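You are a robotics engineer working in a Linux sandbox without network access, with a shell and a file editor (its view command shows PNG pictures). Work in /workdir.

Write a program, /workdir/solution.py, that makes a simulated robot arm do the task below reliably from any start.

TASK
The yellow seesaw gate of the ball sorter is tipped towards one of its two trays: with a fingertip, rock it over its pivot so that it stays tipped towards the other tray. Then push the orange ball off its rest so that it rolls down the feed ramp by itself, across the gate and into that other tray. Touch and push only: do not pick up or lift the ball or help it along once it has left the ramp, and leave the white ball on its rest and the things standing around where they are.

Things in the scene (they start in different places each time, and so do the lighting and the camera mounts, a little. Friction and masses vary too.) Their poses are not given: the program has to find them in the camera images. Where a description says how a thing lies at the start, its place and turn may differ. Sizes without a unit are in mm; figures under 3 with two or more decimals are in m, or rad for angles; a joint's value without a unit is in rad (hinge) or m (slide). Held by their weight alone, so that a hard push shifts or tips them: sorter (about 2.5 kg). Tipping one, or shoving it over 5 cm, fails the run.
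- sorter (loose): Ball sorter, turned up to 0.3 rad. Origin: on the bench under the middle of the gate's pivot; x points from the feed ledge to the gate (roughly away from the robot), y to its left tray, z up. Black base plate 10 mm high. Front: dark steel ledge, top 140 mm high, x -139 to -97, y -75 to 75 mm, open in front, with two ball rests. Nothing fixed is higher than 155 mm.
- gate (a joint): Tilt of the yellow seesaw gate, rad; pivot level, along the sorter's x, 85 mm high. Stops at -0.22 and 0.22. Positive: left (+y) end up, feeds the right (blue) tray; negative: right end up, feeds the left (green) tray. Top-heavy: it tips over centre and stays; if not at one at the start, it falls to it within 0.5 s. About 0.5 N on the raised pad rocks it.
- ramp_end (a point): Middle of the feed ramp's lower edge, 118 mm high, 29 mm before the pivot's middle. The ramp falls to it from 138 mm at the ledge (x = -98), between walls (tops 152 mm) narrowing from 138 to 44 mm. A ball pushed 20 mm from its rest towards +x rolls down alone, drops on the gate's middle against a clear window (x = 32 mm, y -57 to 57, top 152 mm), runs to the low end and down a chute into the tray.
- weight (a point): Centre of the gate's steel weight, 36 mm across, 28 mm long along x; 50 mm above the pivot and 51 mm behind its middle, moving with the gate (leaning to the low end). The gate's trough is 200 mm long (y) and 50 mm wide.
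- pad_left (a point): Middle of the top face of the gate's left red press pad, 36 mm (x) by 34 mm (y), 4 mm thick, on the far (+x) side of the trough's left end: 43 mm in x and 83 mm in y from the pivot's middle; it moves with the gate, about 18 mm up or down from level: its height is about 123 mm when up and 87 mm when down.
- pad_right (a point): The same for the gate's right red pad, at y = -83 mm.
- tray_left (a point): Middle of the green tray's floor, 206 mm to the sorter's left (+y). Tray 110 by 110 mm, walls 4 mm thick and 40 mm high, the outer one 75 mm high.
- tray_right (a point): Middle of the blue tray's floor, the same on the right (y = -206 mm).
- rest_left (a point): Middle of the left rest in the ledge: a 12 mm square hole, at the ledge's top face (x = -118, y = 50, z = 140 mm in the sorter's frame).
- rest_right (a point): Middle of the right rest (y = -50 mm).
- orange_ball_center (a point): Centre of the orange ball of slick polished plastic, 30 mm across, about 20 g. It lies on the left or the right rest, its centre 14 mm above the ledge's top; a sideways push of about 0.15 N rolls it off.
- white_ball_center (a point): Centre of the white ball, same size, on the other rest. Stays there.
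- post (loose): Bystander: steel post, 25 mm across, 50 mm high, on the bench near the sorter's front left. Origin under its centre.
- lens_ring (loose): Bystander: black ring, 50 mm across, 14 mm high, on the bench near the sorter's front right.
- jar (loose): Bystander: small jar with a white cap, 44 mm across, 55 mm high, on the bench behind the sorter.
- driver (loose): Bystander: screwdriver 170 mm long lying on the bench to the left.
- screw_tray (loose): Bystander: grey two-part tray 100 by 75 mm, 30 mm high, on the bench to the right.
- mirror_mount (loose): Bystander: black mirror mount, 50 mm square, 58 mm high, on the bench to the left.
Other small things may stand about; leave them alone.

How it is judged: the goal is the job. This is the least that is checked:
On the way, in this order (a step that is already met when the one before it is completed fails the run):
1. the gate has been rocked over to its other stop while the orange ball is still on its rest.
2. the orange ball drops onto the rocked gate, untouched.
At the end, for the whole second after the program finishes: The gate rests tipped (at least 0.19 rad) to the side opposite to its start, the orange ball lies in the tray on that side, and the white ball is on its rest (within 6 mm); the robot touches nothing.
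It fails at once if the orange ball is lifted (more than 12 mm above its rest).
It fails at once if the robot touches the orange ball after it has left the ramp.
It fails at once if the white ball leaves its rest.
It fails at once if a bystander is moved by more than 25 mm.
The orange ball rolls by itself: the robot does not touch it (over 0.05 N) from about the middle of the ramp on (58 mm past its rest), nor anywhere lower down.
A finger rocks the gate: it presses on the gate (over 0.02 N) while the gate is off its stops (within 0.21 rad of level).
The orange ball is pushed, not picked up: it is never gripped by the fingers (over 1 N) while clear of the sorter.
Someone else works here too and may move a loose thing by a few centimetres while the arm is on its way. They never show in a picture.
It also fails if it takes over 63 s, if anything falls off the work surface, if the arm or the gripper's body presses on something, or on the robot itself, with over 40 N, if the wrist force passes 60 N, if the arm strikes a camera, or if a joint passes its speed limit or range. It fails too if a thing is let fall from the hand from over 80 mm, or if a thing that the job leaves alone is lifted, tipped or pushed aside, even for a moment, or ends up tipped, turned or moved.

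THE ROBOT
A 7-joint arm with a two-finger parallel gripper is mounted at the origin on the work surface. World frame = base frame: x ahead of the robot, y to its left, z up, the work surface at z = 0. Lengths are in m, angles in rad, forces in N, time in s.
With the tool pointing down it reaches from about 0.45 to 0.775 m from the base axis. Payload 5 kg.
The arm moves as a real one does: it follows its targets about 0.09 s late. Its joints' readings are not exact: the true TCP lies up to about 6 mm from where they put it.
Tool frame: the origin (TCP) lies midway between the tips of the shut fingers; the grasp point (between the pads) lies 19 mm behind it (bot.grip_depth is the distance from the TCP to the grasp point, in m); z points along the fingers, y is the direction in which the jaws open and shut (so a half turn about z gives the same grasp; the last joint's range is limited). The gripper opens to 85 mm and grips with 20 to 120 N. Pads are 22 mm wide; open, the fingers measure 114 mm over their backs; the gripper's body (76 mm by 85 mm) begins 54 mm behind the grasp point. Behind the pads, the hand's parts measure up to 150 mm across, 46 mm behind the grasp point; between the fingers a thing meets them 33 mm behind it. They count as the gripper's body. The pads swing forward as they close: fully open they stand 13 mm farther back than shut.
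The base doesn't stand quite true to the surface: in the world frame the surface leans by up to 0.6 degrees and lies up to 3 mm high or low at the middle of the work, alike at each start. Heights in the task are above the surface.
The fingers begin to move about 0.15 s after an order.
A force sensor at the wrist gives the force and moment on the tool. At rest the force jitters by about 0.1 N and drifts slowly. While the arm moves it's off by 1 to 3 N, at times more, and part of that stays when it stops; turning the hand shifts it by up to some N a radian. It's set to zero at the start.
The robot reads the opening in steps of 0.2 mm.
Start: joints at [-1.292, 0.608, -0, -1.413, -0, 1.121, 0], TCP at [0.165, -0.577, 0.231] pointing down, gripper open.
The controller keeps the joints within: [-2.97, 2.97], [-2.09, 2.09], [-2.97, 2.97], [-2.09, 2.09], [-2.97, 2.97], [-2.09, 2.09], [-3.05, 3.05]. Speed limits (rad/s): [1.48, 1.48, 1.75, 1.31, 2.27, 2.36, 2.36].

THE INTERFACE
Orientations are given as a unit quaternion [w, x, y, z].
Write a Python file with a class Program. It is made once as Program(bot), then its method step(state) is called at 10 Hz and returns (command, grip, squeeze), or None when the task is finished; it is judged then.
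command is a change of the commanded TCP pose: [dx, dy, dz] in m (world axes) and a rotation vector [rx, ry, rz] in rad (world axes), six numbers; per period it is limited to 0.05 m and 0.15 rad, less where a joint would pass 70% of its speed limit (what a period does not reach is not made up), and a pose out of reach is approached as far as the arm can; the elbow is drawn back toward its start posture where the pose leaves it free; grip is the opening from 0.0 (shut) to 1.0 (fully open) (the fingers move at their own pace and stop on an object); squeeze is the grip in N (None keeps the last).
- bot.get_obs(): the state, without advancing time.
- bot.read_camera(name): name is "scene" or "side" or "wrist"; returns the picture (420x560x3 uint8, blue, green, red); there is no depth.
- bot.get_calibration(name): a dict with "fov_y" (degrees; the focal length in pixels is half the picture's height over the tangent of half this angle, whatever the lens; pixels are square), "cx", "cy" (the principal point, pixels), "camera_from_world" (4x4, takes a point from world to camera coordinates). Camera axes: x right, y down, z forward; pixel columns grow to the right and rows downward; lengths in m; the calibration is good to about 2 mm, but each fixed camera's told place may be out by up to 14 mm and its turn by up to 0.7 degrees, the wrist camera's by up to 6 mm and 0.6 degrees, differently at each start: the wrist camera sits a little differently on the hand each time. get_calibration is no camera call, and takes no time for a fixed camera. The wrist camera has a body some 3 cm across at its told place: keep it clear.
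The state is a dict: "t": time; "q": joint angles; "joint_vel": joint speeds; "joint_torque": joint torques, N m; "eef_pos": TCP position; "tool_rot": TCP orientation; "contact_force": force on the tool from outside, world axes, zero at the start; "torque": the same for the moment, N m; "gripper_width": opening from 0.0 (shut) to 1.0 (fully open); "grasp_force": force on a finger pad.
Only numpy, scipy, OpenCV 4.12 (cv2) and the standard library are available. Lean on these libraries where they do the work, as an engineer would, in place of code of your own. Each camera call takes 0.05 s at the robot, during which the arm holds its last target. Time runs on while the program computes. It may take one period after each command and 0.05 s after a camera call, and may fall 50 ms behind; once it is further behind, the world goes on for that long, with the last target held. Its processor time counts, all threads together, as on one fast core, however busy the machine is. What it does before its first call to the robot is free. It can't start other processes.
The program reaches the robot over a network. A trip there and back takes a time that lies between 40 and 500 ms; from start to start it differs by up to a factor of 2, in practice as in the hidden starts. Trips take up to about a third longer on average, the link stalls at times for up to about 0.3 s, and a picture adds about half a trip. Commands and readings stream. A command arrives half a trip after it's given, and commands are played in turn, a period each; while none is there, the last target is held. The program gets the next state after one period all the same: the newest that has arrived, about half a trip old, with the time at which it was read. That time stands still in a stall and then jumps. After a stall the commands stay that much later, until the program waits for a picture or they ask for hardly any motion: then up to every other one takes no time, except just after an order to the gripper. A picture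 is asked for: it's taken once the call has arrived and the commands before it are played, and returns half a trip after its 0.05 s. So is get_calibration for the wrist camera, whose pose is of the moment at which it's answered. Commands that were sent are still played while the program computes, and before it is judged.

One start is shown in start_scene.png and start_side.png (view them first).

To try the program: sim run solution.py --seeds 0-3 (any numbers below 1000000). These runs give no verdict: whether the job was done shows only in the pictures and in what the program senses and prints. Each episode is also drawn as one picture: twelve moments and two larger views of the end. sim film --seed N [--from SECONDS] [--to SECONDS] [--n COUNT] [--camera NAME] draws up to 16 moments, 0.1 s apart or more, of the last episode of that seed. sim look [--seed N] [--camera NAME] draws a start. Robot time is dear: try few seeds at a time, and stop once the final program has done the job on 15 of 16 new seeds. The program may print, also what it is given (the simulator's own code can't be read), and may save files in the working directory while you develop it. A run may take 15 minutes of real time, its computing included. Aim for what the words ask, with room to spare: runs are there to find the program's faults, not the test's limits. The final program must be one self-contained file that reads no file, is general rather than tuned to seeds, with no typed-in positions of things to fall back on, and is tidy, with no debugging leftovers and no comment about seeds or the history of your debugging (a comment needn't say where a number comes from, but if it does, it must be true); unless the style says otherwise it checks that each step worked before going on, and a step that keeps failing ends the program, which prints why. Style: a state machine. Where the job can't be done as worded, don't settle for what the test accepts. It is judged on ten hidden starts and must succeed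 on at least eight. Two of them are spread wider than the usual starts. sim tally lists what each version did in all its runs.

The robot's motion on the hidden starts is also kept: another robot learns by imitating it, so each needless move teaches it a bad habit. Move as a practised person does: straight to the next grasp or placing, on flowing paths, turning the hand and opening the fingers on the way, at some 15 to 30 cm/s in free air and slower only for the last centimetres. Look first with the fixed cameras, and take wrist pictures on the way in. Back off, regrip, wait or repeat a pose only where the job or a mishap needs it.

View /workdir/start_scene.png

View /workdir/start_side.png

```bash
cd /workdir; ls -la; sim --help; nproc; python3 -c "import cv2,scipy,numpy;print(cv2.__version__,scipy.__version__,numpy.__version__)"
```

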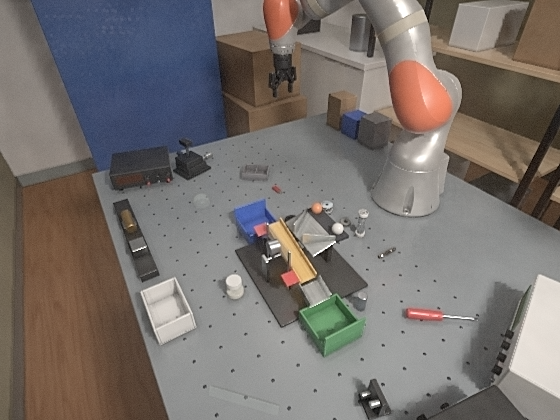

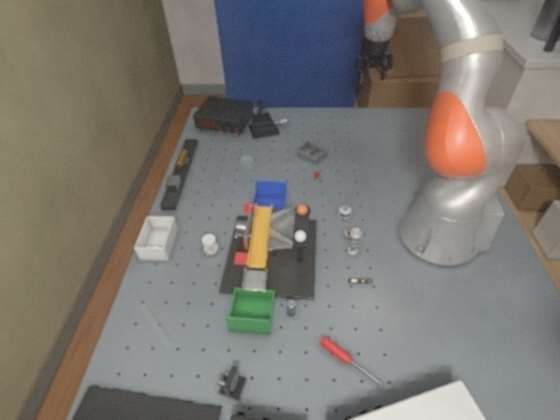

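```text
total 648
drwxr-xr-x  3 agent agent   4096 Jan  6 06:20 .
drwxr-xr-x 23 root  root    4096 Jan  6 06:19 ..
drwxr-xr-x  2 agent agent   4096 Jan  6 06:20 pics
-rw-r--r--  1 agent agent 352573 Jan  1  1970 start_scene.png
-rw-r--r--  1 agent agent 294153 Jan  1  1970 start_side.png
usage: sim [-h] {run,look,film,tally} ...

positional arguments:
  {run,look,film,tally}

options:
  -h, --help            show this help message and exit
4
4.12.0 1.16.1 2.3.5
```

```bash
cd /workdir; sim run --help; sim look --help; sim film --help; ls pics; sim look --seed 1; sim look --seed 1 --camera wrist
python3 -c "
import cv2
a=cv2.imread('start_scene.png')[180:370,210:400];b=cv2.imread('start_side.png')[160:350,180:370]
cv2.imwrite('z.png',cv2.resize(cv2.hconcat([a,b]),None,fx=4,fy=4,interpolation=cv2.INTER_CUBIC))"
```

View /workdir/z.png

```text
usage: sim run [-h] [--seeds SEEDS] [--film] program

positional arguments:
  program

options:
  -h, --help     show this help message and exit
  --seeds SEEDS
  --film
usage: sim look [-h] [--seed SEED] [--camera CAMERA]

options:
  -h, --help       show this help message and exit
  --seed SEED
  --camera CAMERA
usage: sim film [-h] [--seed SEED] [--from START] [--to STOP] [--n N]
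                [--camera CAMERA]

options:
  -h, --help       show this help message and exit
  --seed SEED
  --from START
  --to STOP
  --n N
  --camera CAMERA
picture: /workdir/pics/look_1.png
picture: /workdir/pics/look_2.png
```

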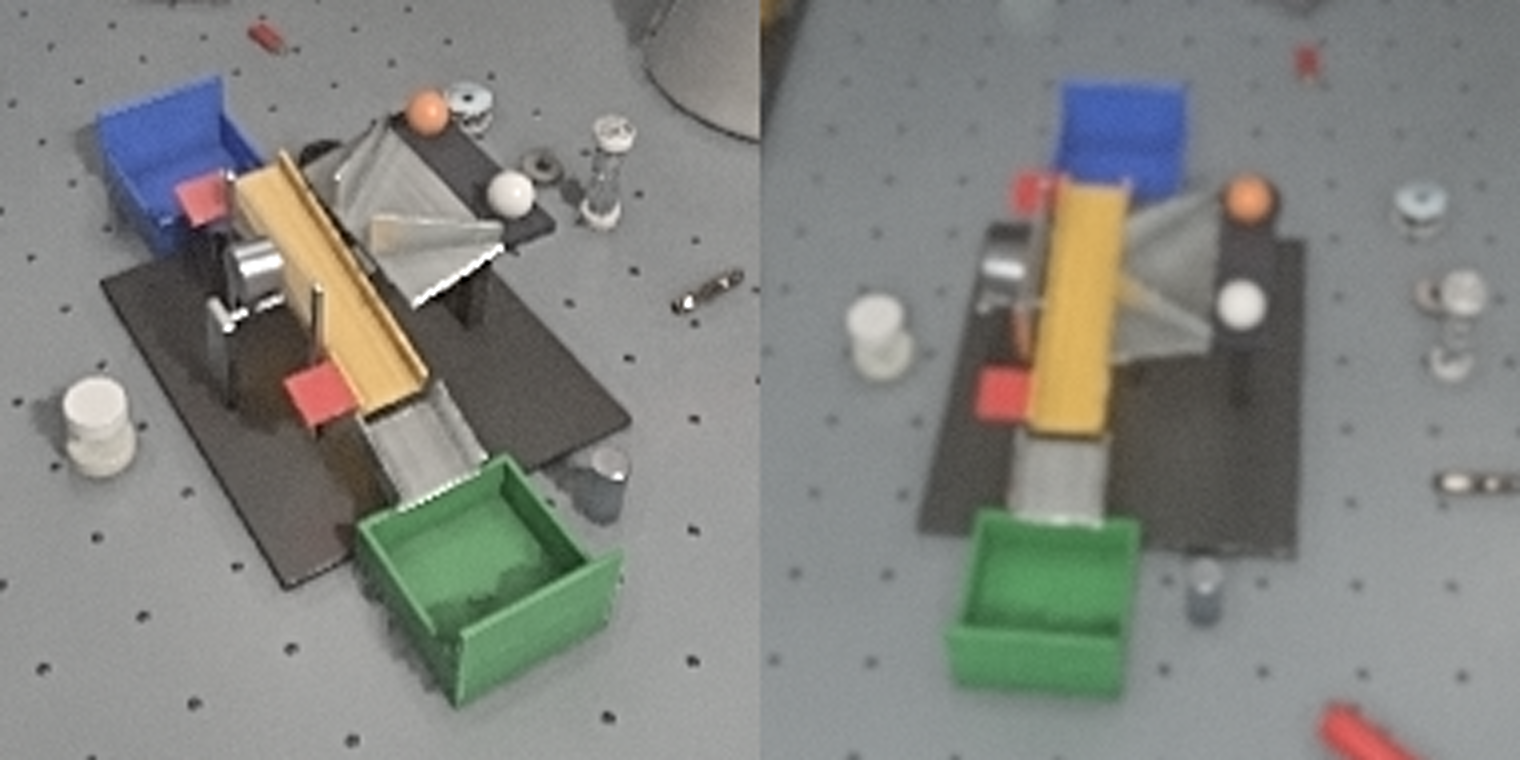

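View /workdir/pics/look_1.png

View /workdir/pics/look_2.png

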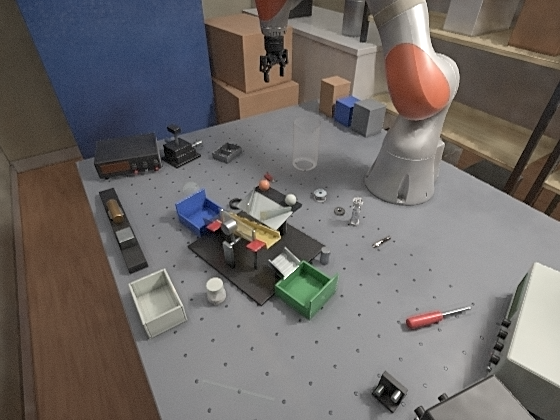

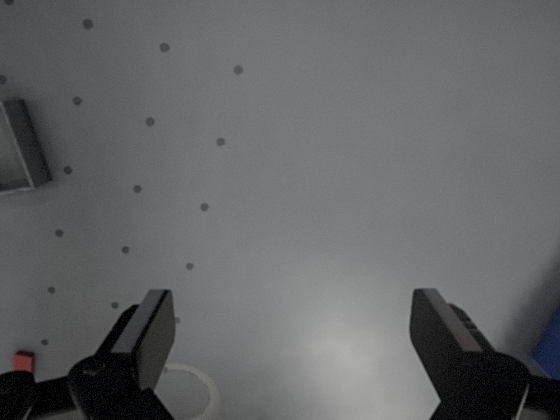

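```bash
cd /workdir; mkdir -p data; cat > probe.py <<'E'
import numpy as np, pickle, time
class Program:
    def __init__(s,bot): s.bot=bot
    def step(s,st):
        b=s.bot; d={'st':st}
        for c in ('scene','side','wrist'):
            d[c]=b.read_camera(c); d[c+'_cal']=b.get_calibration(c); print(c,b.get_obs()['t'])
        np.set_printoptions(precision=4,suppress=True)
        print(st); print({k:v for k,v in d.items() if 'cal' in k}, b.grip_depth, dir(b))
        pickle.dump(d,open('data/p_%d.pkl'%int(time.time()*1000),'wb'))
        return None
E
sim run probe.py --seeds 0-7 | cut -c1-400 | head -120; ls data
```

```text
seed 0: ran (1.78 s)
  peaks (forces smoothed over 0.04 s; joint_speed as a share of its limit): {'wrist_N': 0.03, 'joint_speed': 0.0}
  printed:
    scene 0.1083
    side 0.25
    wrist 0.45
    {'t': 0.0, 'q': array([-1.292 ,  0.6078,  0.    , -1.4132, -0.    ,  1.1206,  0.    ]), 'joint_vel': array([-0.0034, -0.001 , -0.0026,  0.0008,  0.0014,  0.0053,  0.0005]), 'joint_torque': array([ -0.4585, -58.5263,  -0.7188,  23.8402,  -0.6625,   0.005 ,
             0.0062]), 'eef_pos': array([ 0.1651, -0.5768,  0.2313]), 'tool_rot': array([-0.    ,  0.7985, -0.602 , -0.    ]), 'contact_force': array([0., 0., 0.]), 'torque': array([-0.0045, -0.0029, -0.0067]), 'grasp_force': 0.0, 'gripper_width': 1.0009953161592504}
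    {'scene_cal': {'fov_y': 63.42520958384749, 'cx': 281.3430088805127, 'cy': 208.18516472820335, 'camera_from_world': array([[-0.8523,  0.5231,  0.0082,  0.4281],
           [ 0.3361,  0.5596, -0.7575, -0.0739],
           [-0.4008, -0.6429, -0.6527,  1.2631],
           [ 0.    ,  0.    ,  0.    ,  1.    ]])}, 'side_cal': {'fov_y': 59.44480567117295, 'cx': 280.8430855517252, 'cy': 202.02733359547955, 'camera_from_world': array([[-0.997 , -0.0765,  0.013 ,  0.5053],
           [-0.0625,  0.6922, -0.719 ,  0.1283],
           [ 0.046 , -0.7177, -0.6949,  1.1683],
           [ 0.    ,  0.    ,  0.    ,  1.    ]])}, 'wrist_cal': {'fov_y': 54.75693342241112, 'cx': 280.18214365430987, 'cy': 206.80069218945997, 'camera_from_world': array([[-0.9615, -0.2748, -0.0004,  0.009 ],
           [-0.2619,  0.9156,  0.305 ,  0.5318],
           [-0.0834,  0.2934, -0.9524,  0.5629],
           [ 0.    ,  0.    ,  0.    ,  1.    ]])}} 0.0187 ['PlanningError', '__class__', '__delattr__', '__dict__', '__dir__', '__doc__', '__eq__', '__format__', '__ge__', '__getattribute__', '__getstate__', '__gt__', '__hash__', '__init__', '__init_subclass__', '__le__', '__lt__', '__module__', '__ne__', '__new__', '__reduce__', '__reduce_ex__', '__repr__', '__setattr__', '__sizeof__', '__str__'
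seed 1: ran (1.82 s)
  peaks (forces smoothed over 0.04 s; joint_speed as a share of its limit): {'wrist_N': 0.03, 'joint_speed': 0.0}
  printed:
    scene 0.1167
    side 0.275
    wrist 0.4917
    {'t': 0.0, 'q': array([-1.292 ,  0.6078,  0.    , -1.4132,  0.    ,  1.1206, -0.    ]), 'joint_vel': array([-0.0029,  0.0002,  0.0037,  0.0036,  0.0018,  0.0028,  0.0014]), 'joint_torque': array([ -0.4576, -58.5195,  -0.7155,  23.8484,  -0.6565,   0.0076,
             0.0061]), 'eef_pos': array([ 0.1651, -0.5768,  0.2313]), 'tool_rot': array([-0.    ,  0.7985, -0.602 , -0.    ]), 'contact_force': array([0., 0., 0.]), 'torque': array([ 0.0066, -0.0152,  0.0045]), 'grasp_force': 0.0, 'gripper_width': 1.0009953161592504}
    {'scene_cal': {'fov_y': 63.42520958384749, 'cx': 281.3430088805127, 'cy': 208.18516472820335, 'camera_from_world': array([[-0.8417,  0.5399,  0.0011,  0.4294],
           [ 0.3487,  0.5451, -0.7624, -0.0993],
           [-0.4122, -0.6413, -0.6471,  1.2288],
           [ 0.    ,  0.    ,  0.    ,  1.    ]])}, 'side_cal': {'fov_y': 59.44480567117295, 'cx': 280.8430855517252, 'cy': 202.02733359547955, 'camera_from_world': array([[-0.999 , -0.0394, -0.0203,  0.5073],
           [-0.0129,  0.6969, -0.7171,  0.1018],
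           [ 0.0423, -0.7161, -0.6967,  1.1908],
           [ 0.    ,  0.    ,  0.    ,  1.    ]])}, 'wrist_cal': {'fov_y': 54.75693342241112, 'cx': 280.18214365430987, 'cy': 206.80069218945997, 'camera_from_world': array([[-0.9615, -0.2748, -0.0004,  0.009 ],
           [-0.2619,  0.9156,  0.305 ,  0.5318],
           [-0.0834,  0.2934, -0.9524,  0.5629],
           [ 0.    ,  0.    ,  0.    ,  1.    ]])}} 0.0187 ['PlanningError', '__class__', '__delattr__', '__dict__', '__dir__', '__doc__', '__eq__', '__format__', '__ge__', '__getattribute__', '__getstate__', '__gt__', '__hash__', '__init__', '__init_subclass__', '__le__', '__lt__', '__module__', '__ne__', '__new__', '__reduce__', '__reduce_ex__', '__repr__', '__setattr__', '__sizeof__', '__str__'
seed 2: ran (1.73 s)
  peaks (forces smoothed over 0.04 s; joint_speed as a share of its limit): {'wrist_N': 0.03, 'joint_speed': 0.0}
  printed:
    scene 0.1
    side 0.2333
    wrist 0.4083
    {'t': 0.0, 'q': array([-1.292 ,  0.6078,  0.    , -1.4132, -0.    ,  1.1206,  0.    ]), 'joint_vel': array([ 0.0019,  0.0015,  0.0021, -0.0016,  0.0014,  0.0011,  0.0004]), 'joint_torque': array([ -0.4586, -58.5258,  -0.7257,  23.8402,  -0.6607,   0.0054,
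            -0.0012]), 'eef_pos': array([ 0.1651, -0.5768,  0.2313]), 'tool_rot': array([-0.    ,  0.7985, -0.602 , -0.    ]), 'contact_force': array([0., 0., 0.]), 'torque': array([ 0.0017,  0.0087, -0.0047]), 'grasp_force': 0.0, 'gripper_width': 1.0009953161592504}
    {'scene_cal': {'fov_y': 63.42520958384749, 'cx': 281.3430088805127, 'cy': 208.18516472820335, 'camera_from_world': array([[-0.8462,  0.5324, -0.0226,  0.4475],
           [ 0.3562,  0.5336, -0.767 , -0.0979],
           [-0.3963, -0.6571, -0.6412,  1.2601],
           [ 0.    ,  0.    ,  0.    ,  1.    ]])}, 'side_cal': {'fov_y': 59.44480567117295, 'cx': 280.8430855517252, 'cy': 202.02733359547955, 'camera_from_world': array([[-0.9963, -0.0849, -0.0104,  0.5329],
           [-0.0521,  0.6987, -0.7135,  0.1253],
           [ 0.0678, -0.7104, -0.7006,  1.2007],
           [ 0.    ,  0.    ,  0.    ,  1.    ]])}, 'wrist_cal': {'fov_y': 54.75693342241112, 'cx': 280.18214365430987, 'cy': 206.80069218945997, 'camera_from_world': array([[-0.9615, -0.2748, -0.0004,  0.009 ],
           [-0.2619,  0.9156,  0.305 ,  0.5318],
           [-0.0834,  0.2934, -0.9524,  0.5629],
           [ 0.    ,  0.    ,  0.    ,  1.    ]])}} 0.0187 ['PlanningError', '__class__', '__delattr__', '__dict__', '__dir__', '__doc__', '__eq__', '__format__', '__ge__', '__getattribute__', '__getstate__', '__gt__', '__hash__', '__init__', '__init_subclass__', '__le__', '__lt__', '__module__', '__ne__', '__new__', '__reduce__', '__reduce_ex__', '__repr__', '__setattr__', '__sizeof__', '__str__'
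seed 3: ran (1.85 s)
  peaks (forces smoothed over 0.04 s; joint_speed as a share of its limit): {'wrist_N': 0.03, 'joint_speed': 0.0}
  printed:
    scene 0.125
    side 0.2833
    wrist 0.5167
    {'t': 0.0, 'q': array([-1.292 ,  0.6078, -0.    , -1.4132,  0.    ,  1.1206,  0.    ]), 'joint_vel': array([ 0.0002,  0.0022, -0.0005, -0.0009, -0.0002, -0.0017, -0.    ]), 'joint_torque': array([ -0.4517, -58.5229,  -0.7222,  23.8339,  -0.6608,   0.0094,
             0.0075]), 'eef_pos': array([ 0.1651, -0.5768,  0.2313]), 'tool_rot': array([-0.    ,  0.7985, -0.602 , -0.    ]), 'contact_force': array([0., 0., 0.]), 'torque': array([-0.0044, -0.0061, -0.0094]), 'grasp_force': 0.0, 'gripper_width': 1.0009953161592504}
    {'scene_cal': {'fov_y': 63.42520958384749, 'cx': 281.3430088805127, 'cy': 208.18516472820335, 'camera_from_world': array([[-0.848 ,  0.5298, -0.0145,  0.4536],
           [ 0.3502,  0.5396, -0.7656, -0.0892],
           [-0.3978, -0.6543, -0.6432,  1.2541],
           [ 0.    ,  0.    ,  0.    ,  1.    ]])}, 'side_cal': {'fov_y': 59.44480567117295, 'cx': 280.8430855517252, 'cy': 202.02733359547955, 'camera_from_world': array([[-0.9976, -0.0688, -0.0024,  0.4949],
           [-0.044 ,  0.665 , -0.7456,  0.1465],
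           [ 0.0529, -0.7437, -0.6664,  1.1876],
           [ 0.    ,  0.    ,  0.    ,  1.    ]])}, 'wrist_cal': {'fov_y': 54.75693342241112, 'cx': 280.18214365430987, 'cy': 206.80069218945997, 'camera_from_world': array([[-0.9615, -0.2748, -0.0004,  0.009 ],
           [-0.2619,  0.9156,  0.305 ,  0.5318],
           [-0.0834,  0.2934, -0.9524,  0.5629],
           [ 0.    ,  0.    ,  0.    ,  1.    ]])}} 0.0187 ['PlanningError', '__class__', '__delattr__', '__dict__', '__dir__', '__doc__', '__eq__', '__format__', '__ge__', '__getattribute__', '__getstate__', '__gt__', '__hash__', '__init__', '__init_subclass__', '__le__', '__lt__', '__module__', '__ne__', '__new__', '__reduce__', '__reduce_ex__', '__repr__', '__setattr__', '__sizeof__', '__str__'
seed 4: ran (1.79 s)
  peaks (forces smoothed over 0.04 s; joint_speed as a share of its limit): {'wrist_N': 0.03, 'joint_speed': 0.0}
  printed:
    scene 0.1167
    side 0.25
    wrist 0.4667
    {'t': 0.0, 'q': array([-1.292 ,  0.6078,  0.    , -1.4132,  0.    ,  1.1206, -0.    ]), 'joint_vel': array([-0.0011, -0.0011, -0.0014,  0.0016,  0.0011, -0.0003, -0.    ]), 'joint_torque': array([ -0.4561, -58.5313,  -0.7246,  23.8414,  -0.6639,   0.0144,
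            -0.0028]), 'eef_pos': array([ 0.1651, -0.5768,  0.2313]), 'tool_rot': array([-0.    ,  0.7985, -0.602 , -0.    ]), 'contact_force': array([0., 0., 0.]), 'torque': array([ 0.0174, -0.0125,  0.0187]), 'grasp_force': 0.0, 'gripper_width': 1.0009953161592504}
    {'scene_cal': {'fov_y': 63.42520958384749, 'cx': 281.3430088805127, 'cy': 208.18516472820335, 'camera_from_world': array([[-0.835 ,  0.5501, -0.0083,  0.4092],
           [ 0.3518,  0.5223, -0.7768, -0.077 ],
           [-0.423 , -0.6516, -0.6297,  1.2829],
           [ 0.    ,  0.    ,  0.    ,  1.    ]])}, 'side_cal': {'fov_y': 59.44480567117295, 'cx': 280.8430855517252, 'cy': 202.02733359547955, 'camera_from_world': array([[-0.9998, -0.0216,  0.0015,  0.488 ],
           [-0.0163,  0.7067, -0.7074,  0.1185],
           [ 0.0142, -0.7072, -0.7068,  1.1949],
           [ 0.    ,  0.    ,  0.    ,  1.    ]])}, 'wrist_cal': {'fov_y': 54.75693342241112, 'cx': 280.18214365430987, 'cy': 206.80069218945997, 'camera_from_world': array([[-0.9615, -0.2748, -0.0004,  0.009 ],
           [-0.2619,  0.9156,  0.305 ,  0.5318],
           [-0.0834,  0.2934, -0.9524,  0.5629],
           [ 0.    ,  0.    ,  0.    ,  1.    ]])}} 0.0187 ['PlanningError', '__class__', '__delattr__', '__dict__', '__dir__', '__doc__', '__eq__', '__format__', '__ge__', '__getattribute__', '__getstate__', '__gt__', '__hash__', '__init__', '__init_subclass__', '__le__', '__lt__', '__module__', '__ne__', '__new__', '__reduce__', '__reduce_ex__', '__repr__', '__setattr__', '__sizeof__', '__str__'
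seed 5: ran (1.82 s)
  peaks (forces smoothed over 0.04 s; joint_speed as a share of its limit): {'wrist_N': 0.03, 'joint_speed': 0.0}
  printed:
    scene 0.1167
    side 0.275
    wrist 0.4917
    {'t': 0.0, 'q': array([-1.292 ,  0.6078,  0.    , -1.4132,  0.    ,  1.1206, -0.    ]), 'joint_vel': array([-0.0017, -0.0025,  0.0012,  0.0007,  0.0013, -0.0038, -0.0019]), 'joint_torque': array([ -0.4533, -58.533 ,  -0.7184,  23.8308,  -0.6652,   0.0037,
             0.009 ]), 'eef_pos': array([ 0.1651, -0.5768,  0.2313]), 'tool_rot': array([-0.    ,  0.7985, -0.602 , -0.    ]), 'contact_force': array([0., 0., 0.]), 'torque': array([-0.0015,  0.0039,  0.0063]), 'grasp_force': 0.0, 'gripper_width': 1.0009953161592504}
    {'scene_cal': {'fov_y': 63.42520958384749, 'cx': 281.3430088805127, 'cy': 208.18516472820335, 'camera_from_world': array([[-0.8697,  0.4934,  0.0144,  0.4704],
           [ 0.3044,  0.5591, -0.7712, -0.0472],
           [-0.3886, -0.6663, -0.6364,  1.2426],
           [ 0.    ,  0.    ,  0.    ,  1.    ]])}, 'side_cal': {'fov_y': 59.44480567117295, 'cx': 280.8430855517252, 'cy': 202.02733359547955, 'camera_from_world': array([[-0.9981, -0.0541, -0.0292,  0.5056],
           [-0.0162,  0.69  , -0.7236,  0.1243],
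           [ 0.0593, -0.7218, -0.6896,  1.1861],
           [ 0.    ,  0.    ,  0.    ,  1.    ]])}, 'wrist_cal': {'fov_y': 54.75693342241112, 'cx': 280.18214365430987, 'cy': 206.80069218945997, 'camera_from_world': array([[-0.9615, -0.2748, -0.0004,  0.009 ],
           [-0.2619,  0.9156,  0.305 ,  0.5318],
           [-0.0834,  0.2934, -0.9524,  0.5629],
           [ 0.    ,  0.    ,  0.    ,  1.    ]])}} 0.0187 ['PlanningError', '__class__', '__delattr__', '__dict__', '__dir__', '__doc__', '__eq__', '__format__', '__ge__', '__getattribute__', '__getstate__', '__gt__', '__hash__', '__init__', '__init_subclass__', '__le__', '__lt__', '__module__', '__ne__', '__new__', '__reduce__', '__reduce_ex__', '__repr__', '__setattr__', '__sizeof__', '__str__'
seed 6: ran (1.92 s)
  peaks (forces smoothed over 0.04 s; joint_speed as a share of its limit): {'wrist_N': 0.03, 'joint_speed': 0.0}
  printed:
    scene 0.1333
    side 0.3167
    wrist 0.5833
    {'t': 0.0, 'q': array([-1.292 ,  0.6078,  0.    , -1.4132, -0.    ,  1.1206, -0.    ]), 'joint_vel': array([ 0.0001, -0.0013, -0.0009,  0.0018,  0.0005, -0.0005,  0.0003]), 'joint_torque': array([ -0.4504, -58.5199,  -0.7185,  23.8415,  -0.6682,   0.0089,
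             0.0013]), 'eef_pos': array([ 0.1651, -0.5768,  0.2313]), 'tool_rot': array([-0.    ,  0.7985, -0.602 , -0.    ]), 'contact_force': array([0., 0., 0.]), 'torque': array([0.0077, 0.0028, 0.0036]), 'grasp_force': 0.0, 'gripper_width': 1.0009953161592504}
    {'scene_cal': {'fov_y': 63.42520958384749, 'cx': 281.3430088805127, 'cy': 208.18516472820335, 'camera_from_world': array([[-0.8509,  0.5253, -0.0069,  0.4395],
           [ 0.3478,  0.5535, -0.7568, -0.0893],
           [-0.3937, -0.6463, -0.6536,  1.2561],
           [ 0.    ,  0.    ,  0.    ,  1.    ]])}, 'side_cal': {'fov_y': 59.44480567117295, 'cx': 280.8430855517252, 'cy': 202.02733359547955, 'camera_from_world': array([[-0.9986, -0.0528,  0.0041,  0.4924],
p_1799216434565.pkl
p_1799216435106.pkl
p_1799216435154.pkl
p_1799216435207.pkl
p_1799216439044.pkl
p_1799216439722.pkl
p_1799216439744.pkl
p_1799216439805.pkl
```

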